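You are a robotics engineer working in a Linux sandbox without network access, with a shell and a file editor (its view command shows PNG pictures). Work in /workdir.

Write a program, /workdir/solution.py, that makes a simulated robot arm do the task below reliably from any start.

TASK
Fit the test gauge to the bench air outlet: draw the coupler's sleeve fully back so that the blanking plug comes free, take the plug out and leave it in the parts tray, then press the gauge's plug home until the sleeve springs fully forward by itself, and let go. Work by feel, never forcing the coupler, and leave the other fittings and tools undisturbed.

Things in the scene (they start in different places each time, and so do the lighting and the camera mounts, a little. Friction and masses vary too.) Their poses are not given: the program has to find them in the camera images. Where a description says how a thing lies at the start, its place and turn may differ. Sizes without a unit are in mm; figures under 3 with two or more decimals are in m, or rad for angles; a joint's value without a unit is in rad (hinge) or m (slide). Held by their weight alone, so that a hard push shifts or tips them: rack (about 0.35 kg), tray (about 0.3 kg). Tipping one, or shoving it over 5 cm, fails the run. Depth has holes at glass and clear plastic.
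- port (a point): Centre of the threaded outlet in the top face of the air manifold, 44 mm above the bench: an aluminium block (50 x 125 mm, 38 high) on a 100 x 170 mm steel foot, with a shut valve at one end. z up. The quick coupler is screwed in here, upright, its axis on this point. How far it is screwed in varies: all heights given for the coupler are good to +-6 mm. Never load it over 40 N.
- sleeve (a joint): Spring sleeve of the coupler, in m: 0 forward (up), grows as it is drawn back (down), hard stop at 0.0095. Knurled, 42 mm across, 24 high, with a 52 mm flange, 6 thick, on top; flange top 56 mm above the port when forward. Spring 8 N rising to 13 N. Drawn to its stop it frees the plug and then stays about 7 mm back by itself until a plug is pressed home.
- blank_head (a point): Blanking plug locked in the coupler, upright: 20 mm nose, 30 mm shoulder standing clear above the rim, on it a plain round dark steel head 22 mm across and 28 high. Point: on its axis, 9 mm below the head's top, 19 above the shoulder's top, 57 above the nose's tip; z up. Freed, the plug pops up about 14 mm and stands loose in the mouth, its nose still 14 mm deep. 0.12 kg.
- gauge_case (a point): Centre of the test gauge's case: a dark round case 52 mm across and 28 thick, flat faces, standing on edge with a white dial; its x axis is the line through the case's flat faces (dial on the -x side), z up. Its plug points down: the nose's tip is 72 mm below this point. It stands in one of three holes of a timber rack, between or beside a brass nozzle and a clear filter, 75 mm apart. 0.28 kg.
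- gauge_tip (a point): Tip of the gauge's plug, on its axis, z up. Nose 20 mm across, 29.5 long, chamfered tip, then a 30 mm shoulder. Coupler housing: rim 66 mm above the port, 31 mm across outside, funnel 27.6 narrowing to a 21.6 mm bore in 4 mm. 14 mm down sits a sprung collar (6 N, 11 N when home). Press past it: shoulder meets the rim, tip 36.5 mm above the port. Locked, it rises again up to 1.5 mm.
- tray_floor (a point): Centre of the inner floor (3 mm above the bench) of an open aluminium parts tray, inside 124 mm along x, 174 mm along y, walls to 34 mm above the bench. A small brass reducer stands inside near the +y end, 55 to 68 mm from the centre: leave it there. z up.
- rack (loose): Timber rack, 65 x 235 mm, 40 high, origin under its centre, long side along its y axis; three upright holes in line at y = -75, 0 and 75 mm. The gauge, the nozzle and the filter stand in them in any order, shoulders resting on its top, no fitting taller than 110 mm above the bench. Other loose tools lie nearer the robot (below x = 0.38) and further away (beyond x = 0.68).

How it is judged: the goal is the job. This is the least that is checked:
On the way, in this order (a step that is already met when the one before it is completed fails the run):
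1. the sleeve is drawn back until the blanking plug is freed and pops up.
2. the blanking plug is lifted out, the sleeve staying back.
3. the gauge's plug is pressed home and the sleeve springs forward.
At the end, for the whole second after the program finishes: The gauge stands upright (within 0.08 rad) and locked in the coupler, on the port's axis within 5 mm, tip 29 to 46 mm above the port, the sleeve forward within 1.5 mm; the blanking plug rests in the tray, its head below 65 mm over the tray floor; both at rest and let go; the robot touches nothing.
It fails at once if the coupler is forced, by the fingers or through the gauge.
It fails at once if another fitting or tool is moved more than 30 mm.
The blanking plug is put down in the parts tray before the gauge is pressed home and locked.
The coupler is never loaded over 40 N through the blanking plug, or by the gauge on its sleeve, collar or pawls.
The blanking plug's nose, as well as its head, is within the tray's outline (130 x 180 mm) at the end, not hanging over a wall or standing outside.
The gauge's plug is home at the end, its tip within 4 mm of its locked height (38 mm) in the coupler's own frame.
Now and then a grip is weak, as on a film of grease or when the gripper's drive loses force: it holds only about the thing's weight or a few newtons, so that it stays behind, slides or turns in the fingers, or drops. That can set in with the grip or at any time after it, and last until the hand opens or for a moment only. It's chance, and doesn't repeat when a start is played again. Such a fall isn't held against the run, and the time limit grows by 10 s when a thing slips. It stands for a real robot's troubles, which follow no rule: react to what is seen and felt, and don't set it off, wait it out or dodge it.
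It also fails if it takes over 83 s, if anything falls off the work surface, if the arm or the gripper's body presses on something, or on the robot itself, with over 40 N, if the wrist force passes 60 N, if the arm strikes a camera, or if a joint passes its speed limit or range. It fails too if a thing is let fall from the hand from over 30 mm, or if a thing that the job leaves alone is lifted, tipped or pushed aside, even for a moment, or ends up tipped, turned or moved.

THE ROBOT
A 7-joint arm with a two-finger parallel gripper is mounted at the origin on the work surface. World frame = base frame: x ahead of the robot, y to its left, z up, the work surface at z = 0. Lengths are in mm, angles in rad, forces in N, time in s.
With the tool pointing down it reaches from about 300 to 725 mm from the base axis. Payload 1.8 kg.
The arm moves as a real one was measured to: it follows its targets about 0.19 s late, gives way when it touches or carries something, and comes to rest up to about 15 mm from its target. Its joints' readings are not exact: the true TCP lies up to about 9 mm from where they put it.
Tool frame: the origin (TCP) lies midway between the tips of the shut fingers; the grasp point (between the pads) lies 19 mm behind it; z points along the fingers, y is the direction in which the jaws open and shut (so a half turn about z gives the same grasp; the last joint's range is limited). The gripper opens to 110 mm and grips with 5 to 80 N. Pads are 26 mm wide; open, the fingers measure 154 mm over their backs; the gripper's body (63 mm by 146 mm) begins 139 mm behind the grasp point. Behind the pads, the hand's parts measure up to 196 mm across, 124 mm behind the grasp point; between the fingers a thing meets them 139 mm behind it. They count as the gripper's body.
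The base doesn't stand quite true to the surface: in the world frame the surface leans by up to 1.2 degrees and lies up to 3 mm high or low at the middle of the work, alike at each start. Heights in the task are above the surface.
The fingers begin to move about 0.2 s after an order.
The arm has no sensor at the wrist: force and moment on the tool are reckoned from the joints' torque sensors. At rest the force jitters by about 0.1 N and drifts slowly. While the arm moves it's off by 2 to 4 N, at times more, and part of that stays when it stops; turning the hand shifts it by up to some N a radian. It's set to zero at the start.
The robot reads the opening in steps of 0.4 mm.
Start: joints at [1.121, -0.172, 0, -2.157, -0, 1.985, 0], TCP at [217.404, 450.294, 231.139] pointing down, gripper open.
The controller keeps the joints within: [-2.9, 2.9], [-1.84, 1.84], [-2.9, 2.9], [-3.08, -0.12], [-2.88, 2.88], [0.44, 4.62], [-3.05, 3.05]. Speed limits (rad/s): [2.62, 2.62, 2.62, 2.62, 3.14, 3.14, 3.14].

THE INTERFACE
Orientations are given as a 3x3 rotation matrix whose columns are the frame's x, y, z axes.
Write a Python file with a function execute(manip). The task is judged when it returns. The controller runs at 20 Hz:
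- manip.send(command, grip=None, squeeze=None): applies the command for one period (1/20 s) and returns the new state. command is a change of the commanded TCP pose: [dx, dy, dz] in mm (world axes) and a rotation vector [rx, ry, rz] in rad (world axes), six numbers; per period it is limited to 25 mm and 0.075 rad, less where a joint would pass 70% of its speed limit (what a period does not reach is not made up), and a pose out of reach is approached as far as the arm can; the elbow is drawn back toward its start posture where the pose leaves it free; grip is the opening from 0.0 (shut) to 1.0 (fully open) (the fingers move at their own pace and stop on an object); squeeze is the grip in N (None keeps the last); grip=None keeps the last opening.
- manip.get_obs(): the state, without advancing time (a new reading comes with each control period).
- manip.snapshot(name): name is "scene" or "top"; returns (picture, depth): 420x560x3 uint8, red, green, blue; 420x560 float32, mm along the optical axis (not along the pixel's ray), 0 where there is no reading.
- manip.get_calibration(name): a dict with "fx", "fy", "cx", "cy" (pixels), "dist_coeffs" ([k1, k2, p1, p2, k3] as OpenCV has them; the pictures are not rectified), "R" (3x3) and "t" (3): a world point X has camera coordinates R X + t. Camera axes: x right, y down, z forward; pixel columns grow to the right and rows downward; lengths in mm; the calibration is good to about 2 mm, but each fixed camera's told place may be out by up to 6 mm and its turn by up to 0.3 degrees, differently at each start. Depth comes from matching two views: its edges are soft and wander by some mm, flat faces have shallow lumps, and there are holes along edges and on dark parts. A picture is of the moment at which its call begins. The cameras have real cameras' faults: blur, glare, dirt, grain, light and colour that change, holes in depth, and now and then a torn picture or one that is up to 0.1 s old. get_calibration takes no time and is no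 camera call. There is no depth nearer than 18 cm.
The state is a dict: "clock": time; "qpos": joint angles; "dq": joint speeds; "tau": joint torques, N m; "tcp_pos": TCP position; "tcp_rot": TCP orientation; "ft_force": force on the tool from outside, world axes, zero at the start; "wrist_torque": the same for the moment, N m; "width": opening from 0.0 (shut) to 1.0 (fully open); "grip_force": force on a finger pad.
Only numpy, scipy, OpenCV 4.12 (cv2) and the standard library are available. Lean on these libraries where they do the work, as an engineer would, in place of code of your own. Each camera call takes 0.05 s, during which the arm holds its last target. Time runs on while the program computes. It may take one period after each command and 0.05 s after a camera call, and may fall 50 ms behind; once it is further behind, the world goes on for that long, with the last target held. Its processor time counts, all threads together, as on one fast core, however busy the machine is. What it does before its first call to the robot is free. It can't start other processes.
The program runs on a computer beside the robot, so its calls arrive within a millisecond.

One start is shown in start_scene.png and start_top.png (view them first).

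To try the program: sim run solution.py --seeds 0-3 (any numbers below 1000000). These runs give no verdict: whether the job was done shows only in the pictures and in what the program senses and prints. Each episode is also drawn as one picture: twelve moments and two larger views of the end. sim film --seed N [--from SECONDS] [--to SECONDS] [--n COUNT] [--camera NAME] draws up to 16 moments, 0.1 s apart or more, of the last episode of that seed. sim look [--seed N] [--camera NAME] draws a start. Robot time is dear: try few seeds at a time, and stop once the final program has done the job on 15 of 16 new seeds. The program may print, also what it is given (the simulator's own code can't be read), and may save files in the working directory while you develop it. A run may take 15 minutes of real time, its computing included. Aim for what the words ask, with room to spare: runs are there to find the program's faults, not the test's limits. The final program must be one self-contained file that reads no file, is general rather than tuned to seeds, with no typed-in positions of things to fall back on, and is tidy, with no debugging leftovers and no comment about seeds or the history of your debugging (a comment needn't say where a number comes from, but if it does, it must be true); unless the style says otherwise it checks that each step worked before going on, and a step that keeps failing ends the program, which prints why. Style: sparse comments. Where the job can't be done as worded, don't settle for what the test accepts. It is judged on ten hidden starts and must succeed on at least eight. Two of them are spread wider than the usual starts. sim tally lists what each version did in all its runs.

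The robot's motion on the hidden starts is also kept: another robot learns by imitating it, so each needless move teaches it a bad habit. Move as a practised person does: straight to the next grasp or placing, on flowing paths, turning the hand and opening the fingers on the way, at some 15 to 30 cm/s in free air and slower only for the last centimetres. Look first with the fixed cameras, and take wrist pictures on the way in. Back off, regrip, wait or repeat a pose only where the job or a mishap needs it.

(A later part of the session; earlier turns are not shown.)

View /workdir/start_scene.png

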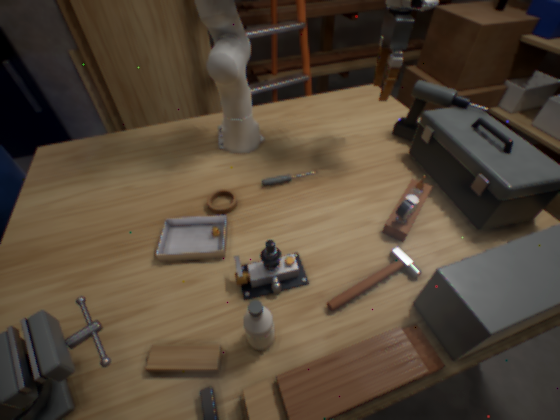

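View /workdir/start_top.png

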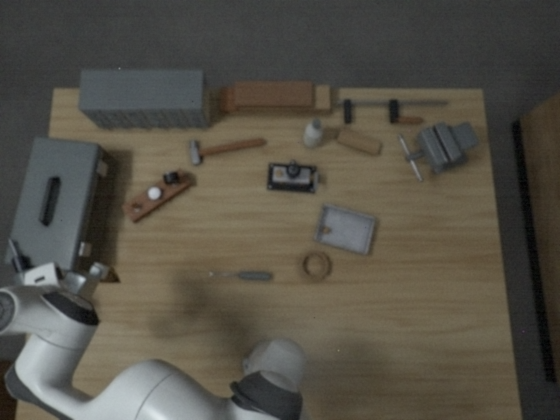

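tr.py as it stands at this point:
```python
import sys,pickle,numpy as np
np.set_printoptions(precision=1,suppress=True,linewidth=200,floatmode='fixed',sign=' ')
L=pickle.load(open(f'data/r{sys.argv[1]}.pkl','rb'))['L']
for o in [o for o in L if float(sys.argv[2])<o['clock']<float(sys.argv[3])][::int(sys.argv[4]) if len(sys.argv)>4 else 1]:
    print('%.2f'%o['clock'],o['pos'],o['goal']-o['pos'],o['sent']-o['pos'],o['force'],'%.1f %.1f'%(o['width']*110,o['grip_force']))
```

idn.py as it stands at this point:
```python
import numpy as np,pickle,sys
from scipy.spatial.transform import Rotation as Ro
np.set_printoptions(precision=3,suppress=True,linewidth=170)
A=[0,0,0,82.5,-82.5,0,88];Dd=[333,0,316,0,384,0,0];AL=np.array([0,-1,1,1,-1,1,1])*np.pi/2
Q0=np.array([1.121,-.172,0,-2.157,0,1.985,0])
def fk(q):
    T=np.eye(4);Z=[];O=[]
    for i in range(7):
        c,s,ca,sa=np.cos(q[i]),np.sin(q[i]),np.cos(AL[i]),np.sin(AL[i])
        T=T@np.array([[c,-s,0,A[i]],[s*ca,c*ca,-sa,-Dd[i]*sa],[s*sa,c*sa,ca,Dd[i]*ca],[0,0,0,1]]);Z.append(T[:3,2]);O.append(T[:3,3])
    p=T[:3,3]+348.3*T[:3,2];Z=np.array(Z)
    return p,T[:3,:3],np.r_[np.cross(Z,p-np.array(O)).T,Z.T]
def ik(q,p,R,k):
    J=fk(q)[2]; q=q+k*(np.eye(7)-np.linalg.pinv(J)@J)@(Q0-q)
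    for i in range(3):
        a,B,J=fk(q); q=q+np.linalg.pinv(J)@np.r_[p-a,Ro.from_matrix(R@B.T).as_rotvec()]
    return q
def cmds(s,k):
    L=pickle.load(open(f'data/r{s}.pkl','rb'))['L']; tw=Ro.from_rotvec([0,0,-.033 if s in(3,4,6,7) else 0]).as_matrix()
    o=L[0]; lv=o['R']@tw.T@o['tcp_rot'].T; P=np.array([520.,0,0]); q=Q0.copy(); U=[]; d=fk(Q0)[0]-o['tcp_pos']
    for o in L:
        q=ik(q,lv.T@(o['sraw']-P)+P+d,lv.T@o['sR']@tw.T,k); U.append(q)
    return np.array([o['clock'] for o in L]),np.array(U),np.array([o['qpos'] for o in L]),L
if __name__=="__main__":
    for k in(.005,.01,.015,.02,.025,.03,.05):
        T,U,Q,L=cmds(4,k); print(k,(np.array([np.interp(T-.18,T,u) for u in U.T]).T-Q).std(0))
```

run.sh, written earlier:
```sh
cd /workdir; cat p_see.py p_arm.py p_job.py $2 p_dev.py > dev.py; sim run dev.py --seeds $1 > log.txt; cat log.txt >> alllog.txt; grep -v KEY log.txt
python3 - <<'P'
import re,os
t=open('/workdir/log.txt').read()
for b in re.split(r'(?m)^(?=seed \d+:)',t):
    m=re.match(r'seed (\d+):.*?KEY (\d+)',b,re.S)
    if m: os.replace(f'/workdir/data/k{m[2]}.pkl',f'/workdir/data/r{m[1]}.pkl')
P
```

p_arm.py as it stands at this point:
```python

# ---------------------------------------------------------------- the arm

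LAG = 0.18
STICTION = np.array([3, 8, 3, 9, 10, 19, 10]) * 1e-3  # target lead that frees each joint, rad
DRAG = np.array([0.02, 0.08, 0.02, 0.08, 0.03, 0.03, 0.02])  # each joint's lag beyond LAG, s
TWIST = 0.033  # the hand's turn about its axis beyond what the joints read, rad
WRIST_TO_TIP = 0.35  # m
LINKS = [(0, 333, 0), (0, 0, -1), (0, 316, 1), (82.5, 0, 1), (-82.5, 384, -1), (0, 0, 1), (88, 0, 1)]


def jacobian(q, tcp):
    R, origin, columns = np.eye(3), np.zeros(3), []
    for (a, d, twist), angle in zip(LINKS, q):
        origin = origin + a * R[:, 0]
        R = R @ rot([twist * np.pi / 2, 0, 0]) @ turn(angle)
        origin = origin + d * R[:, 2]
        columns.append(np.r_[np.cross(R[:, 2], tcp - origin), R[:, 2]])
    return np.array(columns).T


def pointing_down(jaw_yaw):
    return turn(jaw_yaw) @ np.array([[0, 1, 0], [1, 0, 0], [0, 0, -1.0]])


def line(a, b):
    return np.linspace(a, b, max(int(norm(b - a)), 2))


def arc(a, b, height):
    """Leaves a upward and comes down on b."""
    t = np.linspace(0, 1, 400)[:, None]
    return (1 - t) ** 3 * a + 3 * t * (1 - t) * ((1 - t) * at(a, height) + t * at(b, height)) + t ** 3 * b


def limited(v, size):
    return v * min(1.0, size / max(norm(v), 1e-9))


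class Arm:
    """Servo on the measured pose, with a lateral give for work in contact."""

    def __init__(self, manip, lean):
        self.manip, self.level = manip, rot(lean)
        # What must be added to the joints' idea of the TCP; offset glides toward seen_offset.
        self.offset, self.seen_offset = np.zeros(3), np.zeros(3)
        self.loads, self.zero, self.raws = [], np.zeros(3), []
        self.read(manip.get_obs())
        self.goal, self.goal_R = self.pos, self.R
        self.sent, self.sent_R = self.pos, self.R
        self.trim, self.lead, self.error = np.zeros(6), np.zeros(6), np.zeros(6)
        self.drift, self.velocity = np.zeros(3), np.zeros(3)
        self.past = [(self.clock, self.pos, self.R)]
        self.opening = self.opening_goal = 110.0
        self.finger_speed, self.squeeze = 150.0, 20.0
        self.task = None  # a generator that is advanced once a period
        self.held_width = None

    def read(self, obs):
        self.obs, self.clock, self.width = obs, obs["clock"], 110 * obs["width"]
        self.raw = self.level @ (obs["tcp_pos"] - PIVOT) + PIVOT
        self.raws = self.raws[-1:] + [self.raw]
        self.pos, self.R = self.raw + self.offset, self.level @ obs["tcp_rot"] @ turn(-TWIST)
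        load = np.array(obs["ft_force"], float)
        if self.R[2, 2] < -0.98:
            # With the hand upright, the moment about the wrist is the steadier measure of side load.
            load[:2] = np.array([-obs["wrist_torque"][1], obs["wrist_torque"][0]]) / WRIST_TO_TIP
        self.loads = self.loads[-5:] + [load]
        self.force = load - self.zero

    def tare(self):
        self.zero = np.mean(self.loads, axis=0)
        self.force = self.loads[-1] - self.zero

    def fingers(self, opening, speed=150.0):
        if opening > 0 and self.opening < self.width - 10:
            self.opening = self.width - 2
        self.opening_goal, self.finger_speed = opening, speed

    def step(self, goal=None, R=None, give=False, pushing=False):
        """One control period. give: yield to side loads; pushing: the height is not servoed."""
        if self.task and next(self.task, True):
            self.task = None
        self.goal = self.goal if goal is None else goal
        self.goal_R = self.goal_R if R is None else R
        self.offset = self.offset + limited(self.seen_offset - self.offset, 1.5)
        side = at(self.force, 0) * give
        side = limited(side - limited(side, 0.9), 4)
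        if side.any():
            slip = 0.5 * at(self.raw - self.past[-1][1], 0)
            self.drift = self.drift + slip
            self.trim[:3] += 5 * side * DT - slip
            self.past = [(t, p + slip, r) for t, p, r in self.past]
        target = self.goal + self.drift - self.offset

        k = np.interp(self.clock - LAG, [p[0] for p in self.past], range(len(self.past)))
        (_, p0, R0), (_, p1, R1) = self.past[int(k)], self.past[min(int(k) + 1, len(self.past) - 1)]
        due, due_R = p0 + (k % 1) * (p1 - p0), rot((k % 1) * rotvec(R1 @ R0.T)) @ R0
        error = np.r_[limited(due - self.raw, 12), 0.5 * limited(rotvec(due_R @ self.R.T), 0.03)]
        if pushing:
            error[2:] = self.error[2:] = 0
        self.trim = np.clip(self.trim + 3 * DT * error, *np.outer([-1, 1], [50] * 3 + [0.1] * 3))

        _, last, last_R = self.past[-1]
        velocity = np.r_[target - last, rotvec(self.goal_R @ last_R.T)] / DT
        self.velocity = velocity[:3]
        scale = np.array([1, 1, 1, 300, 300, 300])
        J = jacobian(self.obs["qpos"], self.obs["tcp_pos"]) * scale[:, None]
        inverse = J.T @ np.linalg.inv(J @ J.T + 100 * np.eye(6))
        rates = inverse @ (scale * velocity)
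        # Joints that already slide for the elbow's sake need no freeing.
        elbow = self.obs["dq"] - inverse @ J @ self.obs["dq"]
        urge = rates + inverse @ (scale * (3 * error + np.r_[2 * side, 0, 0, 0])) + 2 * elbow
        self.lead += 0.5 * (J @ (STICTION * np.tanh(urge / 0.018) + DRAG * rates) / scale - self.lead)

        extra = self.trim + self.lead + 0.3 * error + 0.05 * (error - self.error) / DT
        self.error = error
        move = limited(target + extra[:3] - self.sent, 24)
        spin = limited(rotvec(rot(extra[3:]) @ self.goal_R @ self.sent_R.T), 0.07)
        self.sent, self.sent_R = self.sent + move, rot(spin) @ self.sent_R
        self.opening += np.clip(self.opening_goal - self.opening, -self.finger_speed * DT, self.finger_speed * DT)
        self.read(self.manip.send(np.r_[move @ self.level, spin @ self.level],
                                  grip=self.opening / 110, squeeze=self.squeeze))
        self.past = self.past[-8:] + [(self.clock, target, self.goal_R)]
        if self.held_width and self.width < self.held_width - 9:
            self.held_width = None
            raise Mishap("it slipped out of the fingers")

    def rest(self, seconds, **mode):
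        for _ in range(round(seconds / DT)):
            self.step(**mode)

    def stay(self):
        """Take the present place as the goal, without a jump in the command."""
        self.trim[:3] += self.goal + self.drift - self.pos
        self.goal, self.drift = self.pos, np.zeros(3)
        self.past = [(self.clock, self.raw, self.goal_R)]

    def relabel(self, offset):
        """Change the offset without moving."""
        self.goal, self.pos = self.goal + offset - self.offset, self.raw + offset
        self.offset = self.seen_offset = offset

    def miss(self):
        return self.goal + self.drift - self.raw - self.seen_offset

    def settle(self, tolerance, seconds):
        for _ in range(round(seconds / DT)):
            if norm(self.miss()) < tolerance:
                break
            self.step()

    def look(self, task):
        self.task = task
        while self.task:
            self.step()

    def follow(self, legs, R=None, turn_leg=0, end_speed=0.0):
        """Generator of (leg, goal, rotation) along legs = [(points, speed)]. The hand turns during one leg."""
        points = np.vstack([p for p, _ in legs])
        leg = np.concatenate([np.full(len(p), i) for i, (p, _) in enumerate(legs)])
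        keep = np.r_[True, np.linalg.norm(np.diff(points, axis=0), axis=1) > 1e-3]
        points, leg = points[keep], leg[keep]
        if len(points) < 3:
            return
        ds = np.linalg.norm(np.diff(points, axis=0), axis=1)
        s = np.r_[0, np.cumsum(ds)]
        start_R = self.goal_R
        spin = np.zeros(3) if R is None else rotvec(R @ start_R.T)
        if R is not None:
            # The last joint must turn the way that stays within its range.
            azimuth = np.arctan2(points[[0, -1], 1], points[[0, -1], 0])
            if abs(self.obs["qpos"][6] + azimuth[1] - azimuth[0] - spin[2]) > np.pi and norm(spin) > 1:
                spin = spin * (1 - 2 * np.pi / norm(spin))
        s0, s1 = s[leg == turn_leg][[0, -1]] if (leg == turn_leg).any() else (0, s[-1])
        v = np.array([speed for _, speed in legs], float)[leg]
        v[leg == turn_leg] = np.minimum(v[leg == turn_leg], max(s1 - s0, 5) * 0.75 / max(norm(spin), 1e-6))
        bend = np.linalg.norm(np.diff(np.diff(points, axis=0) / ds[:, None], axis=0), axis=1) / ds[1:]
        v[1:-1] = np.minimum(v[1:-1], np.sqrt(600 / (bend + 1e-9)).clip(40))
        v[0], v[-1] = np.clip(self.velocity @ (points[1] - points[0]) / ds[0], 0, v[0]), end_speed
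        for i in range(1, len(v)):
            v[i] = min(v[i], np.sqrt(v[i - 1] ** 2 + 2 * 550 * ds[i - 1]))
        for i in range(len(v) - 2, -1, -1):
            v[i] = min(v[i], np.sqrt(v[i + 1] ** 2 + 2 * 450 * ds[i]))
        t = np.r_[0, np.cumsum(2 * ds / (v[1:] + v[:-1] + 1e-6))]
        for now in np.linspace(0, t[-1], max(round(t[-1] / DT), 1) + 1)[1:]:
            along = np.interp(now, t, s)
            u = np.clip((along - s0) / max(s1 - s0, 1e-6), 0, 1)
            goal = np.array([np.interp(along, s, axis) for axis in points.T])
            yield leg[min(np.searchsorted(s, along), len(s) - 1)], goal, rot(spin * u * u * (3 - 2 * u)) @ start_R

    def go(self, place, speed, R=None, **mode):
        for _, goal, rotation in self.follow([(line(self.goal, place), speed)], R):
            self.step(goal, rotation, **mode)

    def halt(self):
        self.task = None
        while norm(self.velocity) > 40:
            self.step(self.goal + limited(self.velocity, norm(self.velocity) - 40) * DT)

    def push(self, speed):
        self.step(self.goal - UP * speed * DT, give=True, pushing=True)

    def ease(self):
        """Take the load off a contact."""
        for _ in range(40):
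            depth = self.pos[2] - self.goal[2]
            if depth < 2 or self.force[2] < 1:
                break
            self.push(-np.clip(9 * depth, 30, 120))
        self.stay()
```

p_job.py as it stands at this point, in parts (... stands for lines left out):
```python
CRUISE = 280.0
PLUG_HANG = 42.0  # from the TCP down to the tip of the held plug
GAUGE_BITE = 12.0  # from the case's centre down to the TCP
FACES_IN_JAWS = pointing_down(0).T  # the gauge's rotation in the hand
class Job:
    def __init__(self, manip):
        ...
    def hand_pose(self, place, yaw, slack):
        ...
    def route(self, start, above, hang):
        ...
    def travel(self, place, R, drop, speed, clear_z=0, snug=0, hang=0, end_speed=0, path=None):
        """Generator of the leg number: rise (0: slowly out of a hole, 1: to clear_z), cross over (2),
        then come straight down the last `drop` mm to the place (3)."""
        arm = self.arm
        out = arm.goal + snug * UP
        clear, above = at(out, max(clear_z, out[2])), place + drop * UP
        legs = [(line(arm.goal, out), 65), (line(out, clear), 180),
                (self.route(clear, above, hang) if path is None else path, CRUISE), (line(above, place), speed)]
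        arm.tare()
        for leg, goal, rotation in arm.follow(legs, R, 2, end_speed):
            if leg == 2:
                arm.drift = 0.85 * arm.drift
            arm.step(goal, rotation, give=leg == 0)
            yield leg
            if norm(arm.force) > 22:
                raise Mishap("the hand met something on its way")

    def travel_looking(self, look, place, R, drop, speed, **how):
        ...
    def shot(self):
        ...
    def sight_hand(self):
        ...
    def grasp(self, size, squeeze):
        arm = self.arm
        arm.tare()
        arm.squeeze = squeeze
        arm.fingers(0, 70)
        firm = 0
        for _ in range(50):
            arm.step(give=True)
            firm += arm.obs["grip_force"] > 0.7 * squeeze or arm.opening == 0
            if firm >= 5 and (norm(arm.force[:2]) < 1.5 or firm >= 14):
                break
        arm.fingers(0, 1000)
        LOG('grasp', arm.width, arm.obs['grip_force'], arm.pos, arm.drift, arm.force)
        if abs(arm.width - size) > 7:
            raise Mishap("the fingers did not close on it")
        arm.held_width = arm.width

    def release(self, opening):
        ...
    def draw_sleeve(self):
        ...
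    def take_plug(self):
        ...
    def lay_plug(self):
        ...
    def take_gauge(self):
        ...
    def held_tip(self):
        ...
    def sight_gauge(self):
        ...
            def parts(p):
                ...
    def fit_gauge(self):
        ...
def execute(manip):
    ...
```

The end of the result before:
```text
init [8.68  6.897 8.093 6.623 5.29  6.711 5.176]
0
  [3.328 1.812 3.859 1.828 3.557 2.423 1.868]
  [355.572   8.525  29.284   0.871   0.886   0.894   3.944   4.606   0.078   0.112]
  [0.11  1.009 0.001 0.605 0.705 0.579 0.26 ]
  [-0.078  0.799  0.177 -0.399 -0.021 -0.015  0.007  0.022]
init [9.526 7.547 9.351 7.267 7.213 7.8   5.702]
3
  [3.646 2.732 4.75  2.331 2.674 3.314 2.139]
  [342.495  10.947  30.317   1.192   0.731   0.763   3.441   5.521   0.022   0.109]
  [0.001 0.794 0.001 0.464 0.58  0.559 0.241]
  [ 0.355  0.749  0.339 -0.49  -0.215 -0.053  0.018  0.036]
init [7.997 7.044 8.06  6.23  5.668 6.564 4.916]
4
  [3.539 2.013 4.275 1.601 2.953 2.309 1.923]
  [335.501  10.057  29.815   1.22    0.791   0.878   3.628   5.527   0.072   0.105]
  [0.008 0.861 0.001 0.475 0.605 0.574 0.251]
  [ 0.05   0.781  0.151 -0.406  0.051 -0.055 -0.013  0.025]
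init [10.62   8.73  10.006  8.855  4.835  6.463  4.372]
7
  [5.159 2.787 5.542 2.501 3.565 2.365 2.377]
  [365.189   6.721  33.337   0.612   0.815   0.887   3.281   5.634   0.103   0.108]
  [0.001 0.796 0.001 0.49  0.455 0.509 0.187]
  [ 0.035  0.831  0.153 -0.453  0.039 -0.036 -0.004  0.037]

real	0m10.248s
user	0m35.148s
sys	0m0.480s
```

```bash
cd /workdir; python3 - <<'E'
s=open('p_arm.py').read()
a=s.index("LAG = 0.18"); b=s.index("TWIST =")
s=s[:a]+'''G = dict(lag=0.2, ki=3, kp=0.3, kd=0.05, fr=0.8, w=0.018, eg=3, ro=0.5, acc=0.5, sm=0.08, lp=0.5, f13=0.3)
# The arm behaves like a spring at the flange plus one at each joint, against the joints' friction.
FLANGE_TO_TCP = 241.0
FLANGE_STIFFNESS = np.array([0.35] * 3 + [1e4] * 3)  # N/mm, N mm/rad
JOINT_STIFFNESS = np.array([32, 24, 40, 20, 28, 20, 8]) * 1e3  # N mm/rad
FRICTION = np.array([300, 850, 300, 500, 580, 560, 240.0])  # N mm
'''+s[b:]
a=s.index("        k = np.interp(self.clock - LAG"); b=s.index("        self.error = error\n")
s=s[:a]+'''        k = np.interp(self.clock - G['lag'], [p[0] for p in self.past], range(len(self.past)))
        (_, p0, R0), (_, p1, R1) = self.past[int(k)], self.past[min(int(k) + 1, len(self.past) - 1)]
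        due, due_R = p0 + (k % 1) * (p1 - p0), rot((k % 1) * rotvec(R1 @ R0.T)) @ R0
        error = np.r_[limited(due - self.raw, 12), G['ro'] * limited(rotvec(due_R @ self.R.T), 0.03)]
        if pushing:
            error[2:] = self.error[2:] = 0
        self.trim = np.clip(self.trim + G['ki'] * DT * error, *np.outer([-1, 1], [50] * 3 + [0.1] * 3))

        _, last, last_R = self.past[-1]
        velocity = np.r_[target - last, rotvec(self.goal_R @ last_R.T)] / DT
        lead = self.friction_lead(velocity + G['eg'] * error + np.r_[2 * side, 0, 0, 0])
        lead[:3] += G['acc'] * 0.015 * limited((velocity[:3] - self.velocity) / DT, 600)
        self.lead += G['lp'] * (lead - self.lead)
        self.velocity = velocity[:3]

        extra = self.trim + self.lead + G['kp'] * error + G['kd'] * (error - self.error) / DT
'''+s[b:]
s=s.replace('''    def step(self, goal''','''    def friction_lead(self, velocity):
        """How far the target must lead the TCP for the joints to slide at this velocity."""
        J, dq = jacobian(self.obs["qpos"], self.obs["tcp_pos"]), self.obs["dq"]
        inverse = J.T @ np.linalg.inv(J @ J.T + np.diag([100] * 3 + [1e-3] * 3))
        rates = inverse @ velocity + 2 * (dq - inverse @ J @ dq)  # the elbow drifts by itself
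        flange = np.r_[J[:3] + np.cross(FLANGE_TO_TCP * self.R[:, 2], J[3:].T).T, J[3:]]
        stiffness = flange.T * FLANGE_STIFFNESS @ flange + np.diag(JOINT_STIFFNESS)
        return J @ np.linalg.solve(stiffness, G['fr'] * FRICTION * np.tanh(rates / G['w']))

    def step(self, goal''')
s=s.replace('''        for now in np.linspace(0, t[-1], max(round(t[-1] / DT), 1) + 1)[1:]:
            along = np.interp(now, t, s)
''','''        now = np.arange(-8, t[-1] / DT + 9) * DT
        plan = np.interp(now, t, s) + v[0] * now.clip(max=0) + v[-1] * (now - t[-1]).clip(0)
        plan = ndimage.gaussian_filter1d(plan, G['sm'] / DT, mode="nearest")
        last = np.searchsorted(plan, s[-1] - 0.15)
        for along in [*plan[np.searchsorted(plan, max(0.15, v[0] * DT / 2)):last], max(s[-1], 0)]:
''')
open('p_arm.py','w').write(s)
E
cat > tune.py <<'E'
import sys; sys.argv=['','0']
exec(open('idn3.py').read().split('def prep')[0])
ns={}; exec(open('p_see.py').read()+open('p_arm.py').read(),ns)
G=ns['G']; UP=ns['UP']
class Sim:
    def __init__(s,rng):
        s.q=Q0.copy(); s.v=np.zeros(7); s.u=[Q0.copy()]*8; s.t=0; s.p,s.R,_=fk(Q0); s.W=0; s.log=[]
        s.f=np.array([.5,.85,.5,.5,.58,.56,.24])*rng.uniform(.85,1.2,7); s.k=rng.uniform(.9,1.1)
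    def get_obs(s):
        p,R,_=fk(s.q); return dict(clock=s.t,qpos=s.q.copy(),dq=s.v.copy(),tcp_pos=p,tcp_rot=R,ft_force=np.zeros(3),wrist_torque=np.zeros(3),width=1,grip_force=0)
    def send(s,c,grip=None,squeeze=None):
        s.p=s.p+c[:3]; s.R=Ro.from_rotvec(c[3:]).as_matrix()@s.R; s.u=s.u[1:]+[ik(s.u[-1],s.p,s.R,.015)]; s.log.append(c)
        Gv,Gw,Gm,Ge,Jz=mats(s.q); h=.025
        K=s.k*(350*Gv+9.5*Gw+.8*np.diag(KQ)); D=30.5*Gv+Gw+.86*np.diag(DQ); M=3.6*Gm+5.4*Ge+.07*np.diag([1,1,1,1,.4,.4,.4]); Am=M+h*D+h*h*K
        for sub in(0,1):
            x=(sub*h-.108)/.05+7; i=int(x); u=s.u[i]+(x-i)*(s.u[i+1]-s.u[i])
            r=(M@s.v+h*(K@(u-s.q)+[0,.8,0,-.43,0,0,0]-s.W*Jz)); v=s.v; fh=s.f*h
            for it in range(8):
                for j in range(7):
                    x=r[j]-Am[j]@v+Am[j,j]*v[j]; v[j]=(max(x-fh[j],0)+min(x+fh[j],0))/Am[j,j]
            s.q=s.q+h*v
        s.t+=.05; return s.get_obs()
SC=[((600,-12),(506,-280),(612,265)),((514,-411),(413,360),(545,-8)),((431,55),(623,335),(529,-471))]
def run(sc,seed):
    m=Sim(np.random.default_rng(seed)); m.send(np.zeros(6))
    a=ns['Arm'](m,np.zeros(3)); line,arc,pd=ns['line'],ns['arc'],ns['pointing_down']; E=[]; c,t,g=[np.r_[x,0.] for x in sc]
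    def lat(p): return np.linalg.norm((a.raw+a.seen_offset-p)[:2])
    def stop(p):
        for i in range(12):
            a.step()
            if i>=3: E.append(('stop',np.linalg.norm(a.raw+a.seen_offset-p)))
    def trav(p,yaw,drop,sp,snug,clear,end,off=None):
        out=a.goal+snug*UP; cl=np.r_[out[:2],max(clear,out[2])]; ab=p+drop*UP; n=0; p0=a.pos
        for leg,goal,R in a.follow([(line(a.goal,out),65),(line(out,cl),180),(arc(cl,ab,max(cl[2],ab[2])+25),280),(line(ab,p),sp)],pd(yaw),2,end):
            a.step(goal,R)
            if leg==0: E.append(('out',lat(p0)))
            if leg==3:
                n+=1
                if n==10 and off is not None: a.seen_offset=np.array(off,float)
                if goal[2]<p[2]+8: E.append(('down',lat(p)))
    def down(n,sp):
        for i in range(n): a.step(a.goal-UP*sp*.05); E.append(('down',lat(a.goal)))
    trav(c+112*UP,-.3,78,70,0,0,35,[-4,6,0]); down(10,35)
    a.go(c+138*UP,120); stop(c+138*UP); m.W=1.2
    trav(t+59*UP,-.3,40,100,20,166,22); down(10,22); m.W=0; a.rest(.4)
    trav(g+70*UP,.3,85,85,0,80,0,[0,4,0]); stop(g+70*UP); m.W=2.75
    trav(c+176*UP,-.3,55,55,34,168,22,[-2,5,0]); down(10,22)
    C=np.array(m.log)[:,:3]; r={k:np.sqrt(np.mean([e*e for n,e in E if n==k])) for k in('stop','out','down')}; r['jerk']=np.sqrt((np.diff(C,axis=0)**2).sum(1).mean()); r['T']=m.t
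    return r
def ev(g):
    G.update(g); R=[run(sc,i) for i,sc in enumerate(SC)]; r={k:round(float(np.mean([x[k] for x in R])),2) for k in R[0]}
    return r['stop']+.7*r['out']+1.5*r['down']+2*r['jerk']+.1*r['T'],r
if __name__=="__main__":
    from multiprocessing import Pool
    B=dict(lag=(.15,.3),ki=(.5,5),kp=(0,1.2),kd=(0,.12),fr=(.3,1),w=(.008,.06),eg=(0,8),ro=(.1,1),acc=(0,1.2),sm=(.04,.16),lp=(.3,1)); lo,hi=np.array(list(B.values())).T
    print(ev(dict(G))); mu=(np.array([G[k] for k in B])-lo)/(hi-lo); sd=np.full(len(B),.22); rng=np.random.default_rng(0)
    with Pool(4) as P:
        for it in range(14):
            X=np.clip(mu+sd*rng.normal(size=(40,len(B))),0,1); R=P.map(ev,[dict(zip(B,lo+x*(hi-lo))) for x in X]); o=np.argsort([r[0] for r in R])[:9]
            sd=.6*sd+.4*np.sqrt(((X[o]-mu)**2).mean(0)); mu=X[o].mean(0); g=dict(zip(B,(lo+mu*(hi-lo)).round(3).tolist())); print(R[o[0]],g,flush=True)
    print(ev(g))
E
export OMP_NUM_THREADS=1 OPENBLAS_NUM_THREADS=1; time python3 tune.py
```

```text
(10.801, {'stop': 1.56, 'out': 2.37, 'down': 1.76, 'jerk': 1.49, 'T': 19.62})
(9.481, {'stop': 1.41, 'out': 1.57, 'down': 1.61, 'jerk': 1.3, 'T': 19.57}) {'lag': 0.197, 'ki': 3.194, 'kp': 0.441, 'kd': 0.043, 'fr': 0.78, 'w': 0.015, 'eg': 4.582, 'ro': 0.564, 'acc': 0.337, 'sm': 0.074, 'lp': 0.429}
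(8.999, {'stop': 1.07, 'out': 1.88, 'down': 1.52, 'jerk': 1.15, 'T': 20.33}) {'lag': 0.21, 'ki': 3.462, 'kp': 0.525, 'kd': 0.038, 'fr': 0.843, 'w': 0.017, 'eg': 5.993, 'ro': 0.58, 'acc': 0.258, 'sm': 0.082, 'lp': 0.359}
(8.687, {'stop': 1.38, 'out': 1.72, 'down': 1.24, 'jerk': 1.12, 'T': 20.03}) {'lag': 0.214, 'ki': 3.347, 'kp': 0.546, 'kd': 0.028, 'fr': 0.814, 'w': 0.02, 'eg': 6.773, 'ro': 0.606, 'acc': 0.219, 'sm': 0.103, 'lp': 0.337}
(8.422, {'stop': 1.22, 'out': 1.72, 'down': 1.25, 'jerk': 1.06, 'T': 20.03}) {'lag': 0.223, 'ki': 3.407, 'kp': 0.541, 'kd': 0.027, 'fr': 0.858, 'w': 0.023, 'eg': 7.014, 'ro': 0.599, 'acc': 0.191, 'sm': 0.129, 'lp': 0.34}
(8.346, {'stop': 1.06, 'out': 1.57, 'down': 1.18, 'jerk': 1.17, 'T': 20.77}) {'lag': 0.219, 'ki': 3.426, 'kp': 0.651, 'kd': 0.028, 'fr': 0.916, 'w': 0.023, 'eg': 6.872, 'ro': 0.648, 'acc': 0.215, 'sm': 0.14, 'lp': 0.325}
(8.205000000000002, {'stop': 1.03, 'out': 1.56, 'down': 1.26, 'jerk': 1.07, 'T': 20.53}) {'lag': 0.215, 'ki': 3.608, 'kp': 0.62, 'kd': 0.032, 'fr': 0.927, 'w': 0.021, 'eg': 6.81, 'ro': 0.659, 'acc': 0.158, 'sm': 0.149, 'lp': 0.331}
(8.238, {'stop': 1.08, 'out': 1.23, 'down': 1.12, 'jerk': 1.27, 'T': 20.77}) {'lag': 0.216, 'ki': 3.672, 'kp': 0.558, 'kd': 0.034, 'fr': 0.926, 'w': 0.021, 'eg': 7.808, 'ro': 0.67, 'acc': 0.202, 'sm': 0.143, 'lp': 0.321}
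(8.084, {'stop': 1.05, 'out': 1.38, 'down': 1.18, 'jerk': 1.13, 'T': 20.38}) {'lag': 0.223, 'ki': 3.899, 'kp': 0.613, 'kd': 0.035, 'fr': 0.943, 'w': 0.02, 'eg': 7.737, 'ro': 0.748, 'acc': 0.223, 'sm': 0.14, 'lp': 0.314}
(8.04, {'stop': 0.97, 'out': 1.39, 'down': 1.16, 'jerk': 1.14, 'T': 20.77}) {'lag': 0.223, 'ki': 3.931, 'kp': 0.617, 'kd': 0.037, 'fr': 0.951, 'w': 0.019, 'eg': 7.635, 'ro': 0.658, 'acc': 0.2, 'sm': 0.145, 'lp': 0.315}
(8.084, {'stop': 0.94, 'out': 1.36, 'down': 1.21, 'jerk': 1.15, 'T': 20.77}) {'lag': 0.219, 'ki': 4.01, 'kp': 0.653, 'kd': 0.04, 'fr': 0.957, 'w': 0.019, 'eg': 7.612, 'ro': 0.676, 'acc': 0.209, 'sm': 0.142, 'lp': 0.319}
(8.073, {'stop': 0.95, 'out': 1.43, 'down': 1.18, 'jerk': 1.14, 'T': 20.72}) {'lag': 0.221, 'ki': 4.136, 'kp': 0.654, 'kd': 0.04, 'fr': 0.951, 'w': 0.02, 'eg': 7.906, 'ro': 0.673, 'acc': 0.197, 'sm': 0.144, 'lp': 0.324}
(8.048, {'stop': 1.02, 'out': 1.3, 'down': 1.11, 'jerk': 1.19, 'T': 20.73}) {'lag': 0.221, 'ki': 4.303, 'kp': 0.651, 'kd': 0.044, 'fr': 0.926, 'w': 0.021, 'eg': 7.829, 'ro': 0.634, 'acc': 0.209, 'sm': 0.148, 'lp': 0.318}
(8.009, {'stop': 1.05, 'out': 1.46, 'down': 1.12, 'jerk': 1.09, 'T': 20.77}) {'lag': 0.223, 'ki': 4.419, 'kp': 0.651, 'kd': 0.044, 'fr': 0.935, 'w': 0.019, 'eg': 7.811, 'ro': 0.607, 'acc': 0.18, 'sm': 0.156, 'lp': 0.315}
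(7.991999999999999, {'stop': 0.99, 'out': 1.1, 'down': 1.17, 'jerk': 1.2, 'T': 20.77}) {'lag': 0.224, 'ki': 4.573, 'kp': 0.64, 'kd': 0.047, 'fr': 0.942, 'w': 0.02, 'eg': 7.786, 'ro': 0.564, 'acc': 0.184, 'sm': 0.158, 'lp': 0.319}
(7.981, {'stop': 1.03, 'out': 1.27, 'down': 1.11, 'jerk': 1.16, 'T': 20.77})

real	10m38.562s
user	35m20.516s
sys	0m0.284s
```

```bash
cd /workdir; python3 - <<'E'
s=open('p_arm.py').read()
a=s.index("G = dict"); b=s.index("# The arm behaves")
s=s[:a]+"LAG = 0.22\nKP, KI, KD = 0.55, 3.5, 0.04\n"+s[b:]
for k,v in dict(lag='LAG',ki='KI',kp='KP',kd='KD',w='0.02',eg='6',ro='0.6',sm='0.12',lp='0.33').items(): s=s.replace(f"G['{k}']",v)
s=s.replace("G['fr'] * FRICTION","0.88 * FRICTION").replace("G['acc'] * 0.015","0.003")
s=s.replace('''        if opening > 0 and self.opening < self.width - 10:
            self.opening = self.width - 2
''','''        if opening > self.width:
            self.opening = max(self.opening, self.width - 2)
''')
open('p_arm.py','w').write(s)
s=open('p_job.py').read()
s=s.replace("        arm.tare()\n        for leg, goal","        for leg, goal")
s=s.replace('''            arm.step(give=True)
            firm''','''            arm.step(give=True, pushing=arm.obs["grip_force"] > 1)
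            firm''').replace('''        arm.fingers(0, 1000)
''','''        arm.fingers(0, 1000)
        arm.stay()
''')
open('p_job.py','w').write(s)
E
bash run.sh 3,6,8,9; python3 pl.py 3
```

View /workdir/pics/p.png

```text
seed 3: ran (29.77 s, 0.17 s of it while the program computed)
  peaks (forces smoothed over 0.04 s; joint_speed as a share of its limit): {'wrist_N': 23.24, 'joint_speed': 0.29}
  printed:
    0.68 gauge [546.93 -12.84   0.62] [544.73  -7.37   0.55] 0.93
    5.17 hand [ 3.09  5.9  -3.4 ] 0.94 [0. 0. 0.]
    5.88 near [ 1.03 -0.29 23.57] 41.06
    7.42 sleeve -1.57 -11.83 [-3.98  2.86 21.25] [  0.06  -0.34 -11.83]
    7.83 eased [-0.36 -0.07 -8.67] [ 0.36 -0.33  0.48]
    9.38 grasp 18.67 25.0 [ 513.33 -410.    141.03] [0. 0. 0.] [-0.16  0.1  -0.98]
    9.38 felt [-1.25  0.38  0.71]
    14.82 tray [ 1.05  1.12 -1.  ] [-1.28 -0.34  3.9 ] 18.67
    18.32 hand [-1.62  5.44 -3.14] 0.91 [ 3.09  5.9  -2.07]
    19.18 at gauge [-0.07 -0.49  2.34]
    19.93 grasp 25.76 49.85 [544.37  -7.39  70.72] [0. 0. 0.] [-0.61 -0.28  4.44]
    23.62 held [ 2.59  6.4  -4.72  0.48  0.92 -0.01] 0.88 [-0.67  0.2   2.66]
    24.18 over rim [ 0.96  1.04 15.68]
    26.38 home [ -2.1    0.4  -28.43] [-3.15  1.94 19.76] [-1.86  2.03 28.38]
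    26.73 eased [ -2.93   1.03 -26.33] [ 1.05 -0.95 -2.97]
seed 6: ran (27.12 s, 0.33 s of it while the program computed)
  peaks (forces smoothed over 0.04 s; joint_speed as a share of its limit): {'wrist_N': 21.96, 'joint_speed': 0.42}
  printed:
    0.82 gauge [ 575.94 -310.03   -0.08] [ 577.8  -306.46   -0.15] 0.94
    3.23 hand [-7.23  6.7   1.14] 0.92 [0. 0. 0.]
    3.88 near [-0.34  0.55 23.42] 41.44
    5.22 sleeve 4.83 -5.63 [-4.13 -2.92 20.7 ] [-0.67  1.48 -5.63]
    5.67 eased [-1.41  0.88 -2.54] [ 1.21 -0.01  2.17]
    7.22 grasp 19.04 25.0 [530.04 386.65 130.49] [0. 0. 0.] [-0.2  -0.16 -1.72]
    7.22 felt [-0.79 -0.24  0.47]
    11.38 tray [ 1.05  0.13 -3.16] [-0.57 -0.83  3.18] 19.04
    14.53 hand [ 2.41 10.07  2.43] 0.8 [-7.23  6.7  -3.74]
    15.38 at gauge [0.2  0.76 1.69]
    16.12 grasp 25.76 49.99 [ 577.86 -306.37   71.59] [0. 0. 0.] [-1.06  0.82  1.6 ]
    20.93 held [-5.89  8.12 -4.29  1.07 -4.96  0.03] 0.89 [-1.7   0.98  0.55]
    21.52 over rim [ 0.52 -0.87 14.81]
    23.68 home [  0.66   0.89 -27.65] [-2.7  -1.86 19.63] [-0.27  0.56 27.67]
    24.07 eased [ -0.97  -0.09 -25.37] [1.48 0.47 1.12]
seed 8: ran (22.49 s, 0.19 s of it while the program computed)
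  peaks (forces smoothed over 0.04 s; joint_speed as a share of its limit): {'wrist_N': 23.49, 'joint_speed': 0.32}
  printed:
    0.69 gauge [400.98 363.77  -0.24] [410.2  362.82  -0.08] 0.94
    5.14 hand [ 6.18  5.82 -1.54] 0.94 [0. 0. 0.]
    5.84 near [ 0.16 -0.16 22.14] 41.06
    7.29 sleeve 0.31 -9.97 [-5.04  2.06 21.62] [ 0.6   0.3  -9.97]
    7.74 eased [-0.6   1.03 -6.83] [ 0.79 -0.17  2.93]
    9.34 grasp 19.04 25.0 [ 525.27 -292.88  135.59] [0. 0. 0.] [-0.1  -0.09 -0.43]
    9.34 felt [-0.3   0.07  0.13]
    13.44 tray [ 1.4   0.23 -1.33] [-1.07 -0.42  3.7 ] 19.04
    16.64 hand [ 3.73 -2.91 -1.84] 0.91 [ 6.18  5.82 -2.07]
    17.44 at gauge [-0.09  0.21  2.15]
    18.19 grasp 27.25 11.72 [410.36 362.84  70.29] [0. 0. 0.] [-0.12  0.2   1.36]
    19.19 Stopped: it slipped out of the fingers
seed 9: ran (29.61 s, 0.21 s of it while the program computed)
  peaks (forces smoothed over 0.04 s; joint_speed as a share of its limit): {'wrist_N': 22.88, 'joint_speed': 0.27}
  printed:
    0.71 gauge [ 535.38 -340.35    0.17] [ 525.07 -339.94    0.26] 0.92
    5.56 hand [-5.12  5.71 -3.41] 0.93 [0. 0. 0.]
    6.21 near [-0.39  0.44 21.22] 41.44
    7.51 sleeve -0.03 -10.03 [-5.5   0.77 19.95] [  0.12   0.16 -10.03]
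    7.86 eased [-0.85  0.27 -6.69] [-0.22 -0.17 -0.7 ]
    9.46 grasp 18.67 24.99 [431.37 -74.51 132.82] [0. 0. 0.] [0.18 0.25 0.34]
    9.46 felt [0.33 0.53 0.1 ]
    13.96 tray [ 0.65  0.32 -3.41] [-1.66 -0.95  3.98] 18.67
    18.51 hand [-3.62  6.31 -3.23] 0.9 [-5.12  5.71 -3.88]
    19.41 at gauge [0.15 0.42 2.18]
    20.26 grasp 25.76 49.98 [ 524.64 -339.81   70.96] [0. 0. 0.] [-1.26  0.35  2.24]
    23.51 held [-5.47  5.35  1.06  3.04  3.53  0.02] 0.86 [ 0.42  0.34 -4.93]
    24.06 over rim [-0.48 -0.31 14.64]
    26.21 home [ -0.07  -2.16 -28.82] [-5.25  0.06 20.99] [ 2.36  0.45 28.8 ]
    26.56 eased [ -1.91  -2.58 -26.98] [ 1.83 -0.48 -0.41]
seed 3 drawn, picture: /workdir/pics/film_29_3.png
seed 6 drawn, picture: /workdir/pics/film_29_6.png
seed 8 drawn, picture: /workdir/pics/film_29_8.png
seed 9 drawn, picture: /workdir/pics/film_29_9.png
4 run
```

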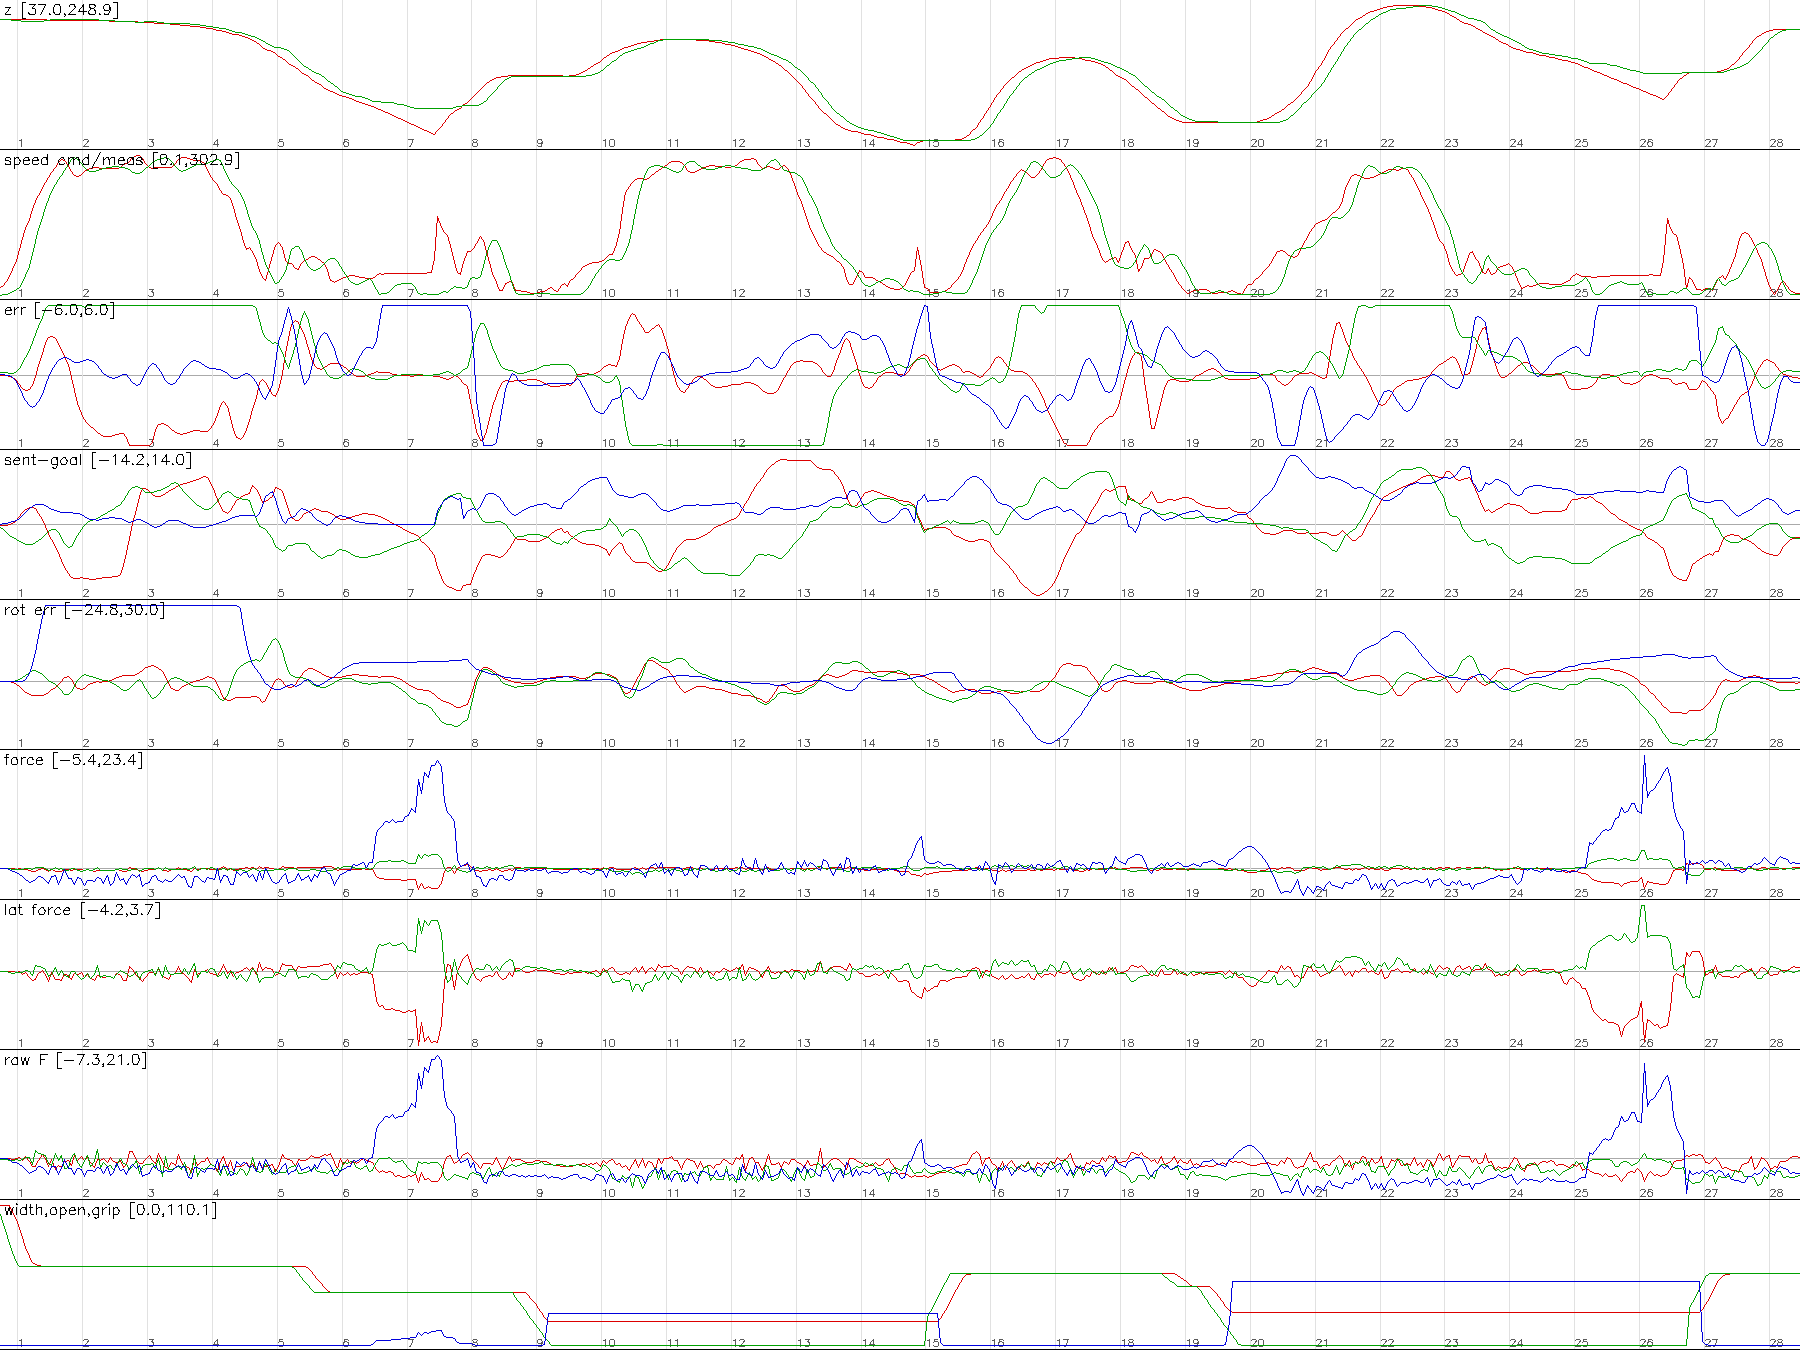

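```bash
cd /workdir; python3 tr.py 8 17.7 19.5; cat > a9.py <<'E'
import pickle,numpy as np
np.set_printoptions(precision=2,suppress=True,linewidth=200)
from idn import fk
for s in(0,1,2,3,4,5,6,7,9):
    L=pickle.load(open(f'data/r{s}.pkl','rb'))['L']; F=np.array([o['ft_force'] for o in L]); M=np.array([o['wrist_torque'] for o in L]); fz=np.array([o['force'][2] for o in L])
    r=[]
    for half in(slice(0,len(L)//2),slice(len(L)*3//4,None)):
        idx=np.arange(len(L))[half]; k=idx[fz[half]>8]; b=np.arange(k[0]-22,k[0]-10); p=L[k[0]]['tcp_pos']; e=np.r_[p[:2],0]/np.hypot(*p[:2]); t=np.cross([0,0,1],e)
        dF=F[k]-F[b].mean(0); dM=M[k]-M[b].mean(0); fm=np.c_[-dM[:,1],dM[:,0],0*dM[:,0]]/.35
        r+=['Fz %.1f raw(r,t)'%dF[:,2].mean(),np.array([(dF@e).mean(),(dF@t).mean()]),'mom',np.array([(fm@e).mean(),(fm@t).mean()]),'|']
    print(s,*r)
E
python3 a9.py; sim film --seed 8 --from 18 --to 21 --n 8
```

```text
17.74 [ 410.4  363.7   71.5] [-0.2 -0.9 -1.0] [ 2.9  0.6  2.2] [-0.1 -0.0  0.1] 40.7 0.0
17.79 [ 410.4  363.6   71.2] [-0.2 -0.8 -0.7] [ 2.5  0.7  2.7] [-0.1 -0.0  0.3] 37.3 0.0
17.84 [ 410.4  363.3   70.8] [-0.2 -0.5 -0.3] [ 2.2  1.0  3.4] [-0.0  0.0  0.2] 34.0 0.0
17.89 [ 410.4  363.1   70.5] [-0.2 -0.2 -0.0] [ 1.9  1.3  4.0] [-0.0 -0.0  0.4] 30.2 0.0
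17.94 [ 410.3  362.9   70.3] [-0.1 -0.1  0.2] [ 1.7  1.4  4.6] [-0.6 -0.1  1.7] 26.9 18.9
17.99 [ 410.4  362.9   70.3] [-0.2 -0.0  0.2] [ 1.3  1.4  4.4] [-0.4  0.3  1.7] 25.8 50.0
18.04 [ 410.3  362.9   70.3] [-0.1 -0.1  0.2] [ 0.9  1.3  4.4] [ 0.1 -0.0  1.4] 25.8 50.0
18.09 [ 410.3  362.9   70.3] [-0.1 -0.1  0.2] [ 0.8  1.2  4.4] [-0.2  0.1  1.5] 25.8 50.0
18.14 [ 410.4  362.9   70.3] [-0.2 -0.0  0.2] [ 0.7  1.2  4.5] [-0.2  0.2  1.8] 26.9 17.3
18.19 [ 410.4  362.8   70.3] [-0.2 -0.0  0.2] [ 0.6  1.3  4.5] [-0.1  0.2  1.4] 27.3 11.7
18.24 [ 410.4  362.8   70.3] [ 0.0  0.0  0.2] [ 0.5  1.2  5.0] [-0.1  0.3  1.3] 27.3 11.1
18.29 [ 410.4  362.8   70.2] [ 0.0  0.1  0.5] [ 0.0  0.9  5.6] [-0.1  0.3  1.2] 27.3 11.1
18.34 [ 410.4  362.8   70.2] [-0.0  0.1  1.0] [-0.6  0.4  6.7] [-0.3  0.4  0.6] 27.3 11.1
18.39 [ 410.4  362.7   70.2] [-0.0  0.1  1.8] [-1.3 -0.0  8.1] [-0.4  0.4  0.2] 27.3 11.1
18.44 [ 410.4  362.8   70.3] [-0.0  0.1  3.0] [-1.7 -0.3  9.9] [-0.4  0.5 -0.3] 27.3 11.1
18.49 [ 410.4  362.7   70.3] [-0.1  0.1  4.8] [-1.9 -0.5 12.3] [-0.3  0.4 -0.5] 27.3 11.1
18.54 [ 410.6  362.6   70.4] [-0.2  0.2  6.9] [-2.2 -0.3 15.0] [-0.4  0.2 -0.8] 27.3 11.1
18.59 [ 410.8  362.6   70.6] [-0.4  0.3  9.3] [-2.6 -0.2 17.9] [-1.1  0.1 -1.6] 27.3 11.1
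18.64 [ 410.7  362.5   71.2] [-0.2  0.2 11.7] [-2.6 -0.2 20.8] [-0.7  0.2 -1.8] 27.3 11.1
18.69 [ 410.7  362.3   72.3] [-0.1  0.4 13.7] [-2.5  0.2 23.5] [-0.7 -0.0 -2.9] 27.3 11.1
18.74 [ 410.6  362.0   74.2] [-0.0  0.7 15.1] [-2.4  0.8 25.4] [-0.5  0.1 -2.0] 27.3 11.1
18.79 [ 410.5  361.6   76.7] [  0.0   1.1  15.8] [-2.3  1.6 26.5] [-0.5  0.1 -1.9] 27.3 11.1
18.84 [ 410.5  361.4   79.9] [  0.1   1.4  16.0] [-2.2  2.3 26.8] [-0.6 -0.0 -1.6] 27.3 11.1
18.89 [ 410.4  361.2   83.7] [  0.1   1.5  15.8] [-2.2  2.8 26.4] [-0.6  0.0 -1.3] 27.3 11.1
18.94 [ 410.4  361.4   87.8] [  0.1   1.4  15.6] [-2.2  2.9 25.9] [-0.7 -0.2 -2.0] 26.9 11.1
18.99 [ 410.5  361.6   92.0] [  0.1   1.1  15.9] [-2.3  2.7 25.6] [-0.4  0.1 -0.3] 26.5 11.1
19.04 [ 410.5  361.9   96.2] [  0.0   0.9  16.8] [-2.4  2.4 26.0] [-0.7 -0.2 -2.0] 26.1 11.1
19.09 [ 410.6  362.1  100.3] [-0.0  0.6 18.5] [-2.5  2.1 27.2] [-0.6 -0.1 -1.4] 25.8 11.0
19.14 [ 410.6  362.2  104.4] [-0.0  0.5 21.0] [-2.6  2.0 29.1] [-0.6 -0.2 -1.9] 24.6 11.0
19.24 [ 411.1  362.4  113.8] [-0.5  0.3 18.8] [-1.2  3.8 23.1] [-0.4 -0.2 -1.4] 5.2 0.0
19.29 [ 411.6  362.6  119.3] [-1.0  0.1 13.2] [-1.1  4.7 15.5] [-0.2 -0.1  0.6] 1.9 0.0
19.34 [ 412.9  363.4  124.5] [-2.3 -0.7  8.1] [-2.3  4.4  9.1] [-0.0 -0.0  1.9] 0.7 0.0
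19.39 [ 414.2  364.5  128.3] [-3.7 -1.8  4.3] [-6.1  1.4  6.8] [ 0.3  0.3  2.5] 0.4 0.0
19.44 [ 414.8  365.2  130.3] [-4.2 -2.4  2.3] [-9.8 -1.9  9.4] [-0.2 -0.1  1.4] 0.4 0.0
19.49 [ 414.7  365.3  131.1] [-4.1 -2.6  1.5] [-11.1  -3.4   8.3] [ 0.1  0.1  0.9] 0.4 0.0
0 Fz 14.7 raw(r,t) [-4.232 -0.595] mom [-4.046 -0.457] | Fz 11.9 raw(r,t) [-1.774 -1.327] mom [-1.914 -0.611] |
1 Fz 14.9 raw(r,t) [-5.693  1.761] mom [-5.627  1.952] | Fz 11.9 raw(r,t) [-1.088 -0.474] mom [-2.228  0.523] |
2 Fz 14.0 raw(r,t) [-6.023 -2.2  ] mom [-4.496 -1.885] | Fz 12.2 raw(r,t) [-3.017 -0.419] mom [-1.696 -0.753] |
3 Fz 14.0 raw(r,t) [-2.947 -1.151] mom [-2.712 -0.319] | Fz 14.3 raw(r,t) [-2.449  0.135] mom [-3.028 -0.122] |
4 Fz 13.3 raw(r,t) [-3.216 -0.009] mom [-3.169  0.116] | Fz 12.4 raw(r,t) [-2.172  0.41 ] mom [-2.472  0.058] |
5 Fz 14.3 raw(r,t) [-0.777 -1.062] mom [-1.18  -0.532] | Fz 11.5 raw(r,t) [-5.477  0.268] mom [-5.978  0.353] |
6 Fz 13.3 raw(r,t) [-3.655  0.228] mom [-3.132 -0.212] | Fz 14.4 raw(r,t) [-2.534 -1.193] mom [-2.687 -0.229] |
7 Fz 14.8 raw(r,t) [-3.09  -0.601] mom [-3.871 -0.191] | Fz 13.7 raw(r,t) [-3.746 -0.39 ] mom [-3.719 -0.165] |
9 Fz 13.9 raw(r,t) [-3.553 -0.285] mom [-3.733 -0.146] | Fz 12.5 raw(r,t) [-3.618 -0.219] mom [-3.147 -0.361] |
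picture: /workdir/pics/part_0_8.png
```

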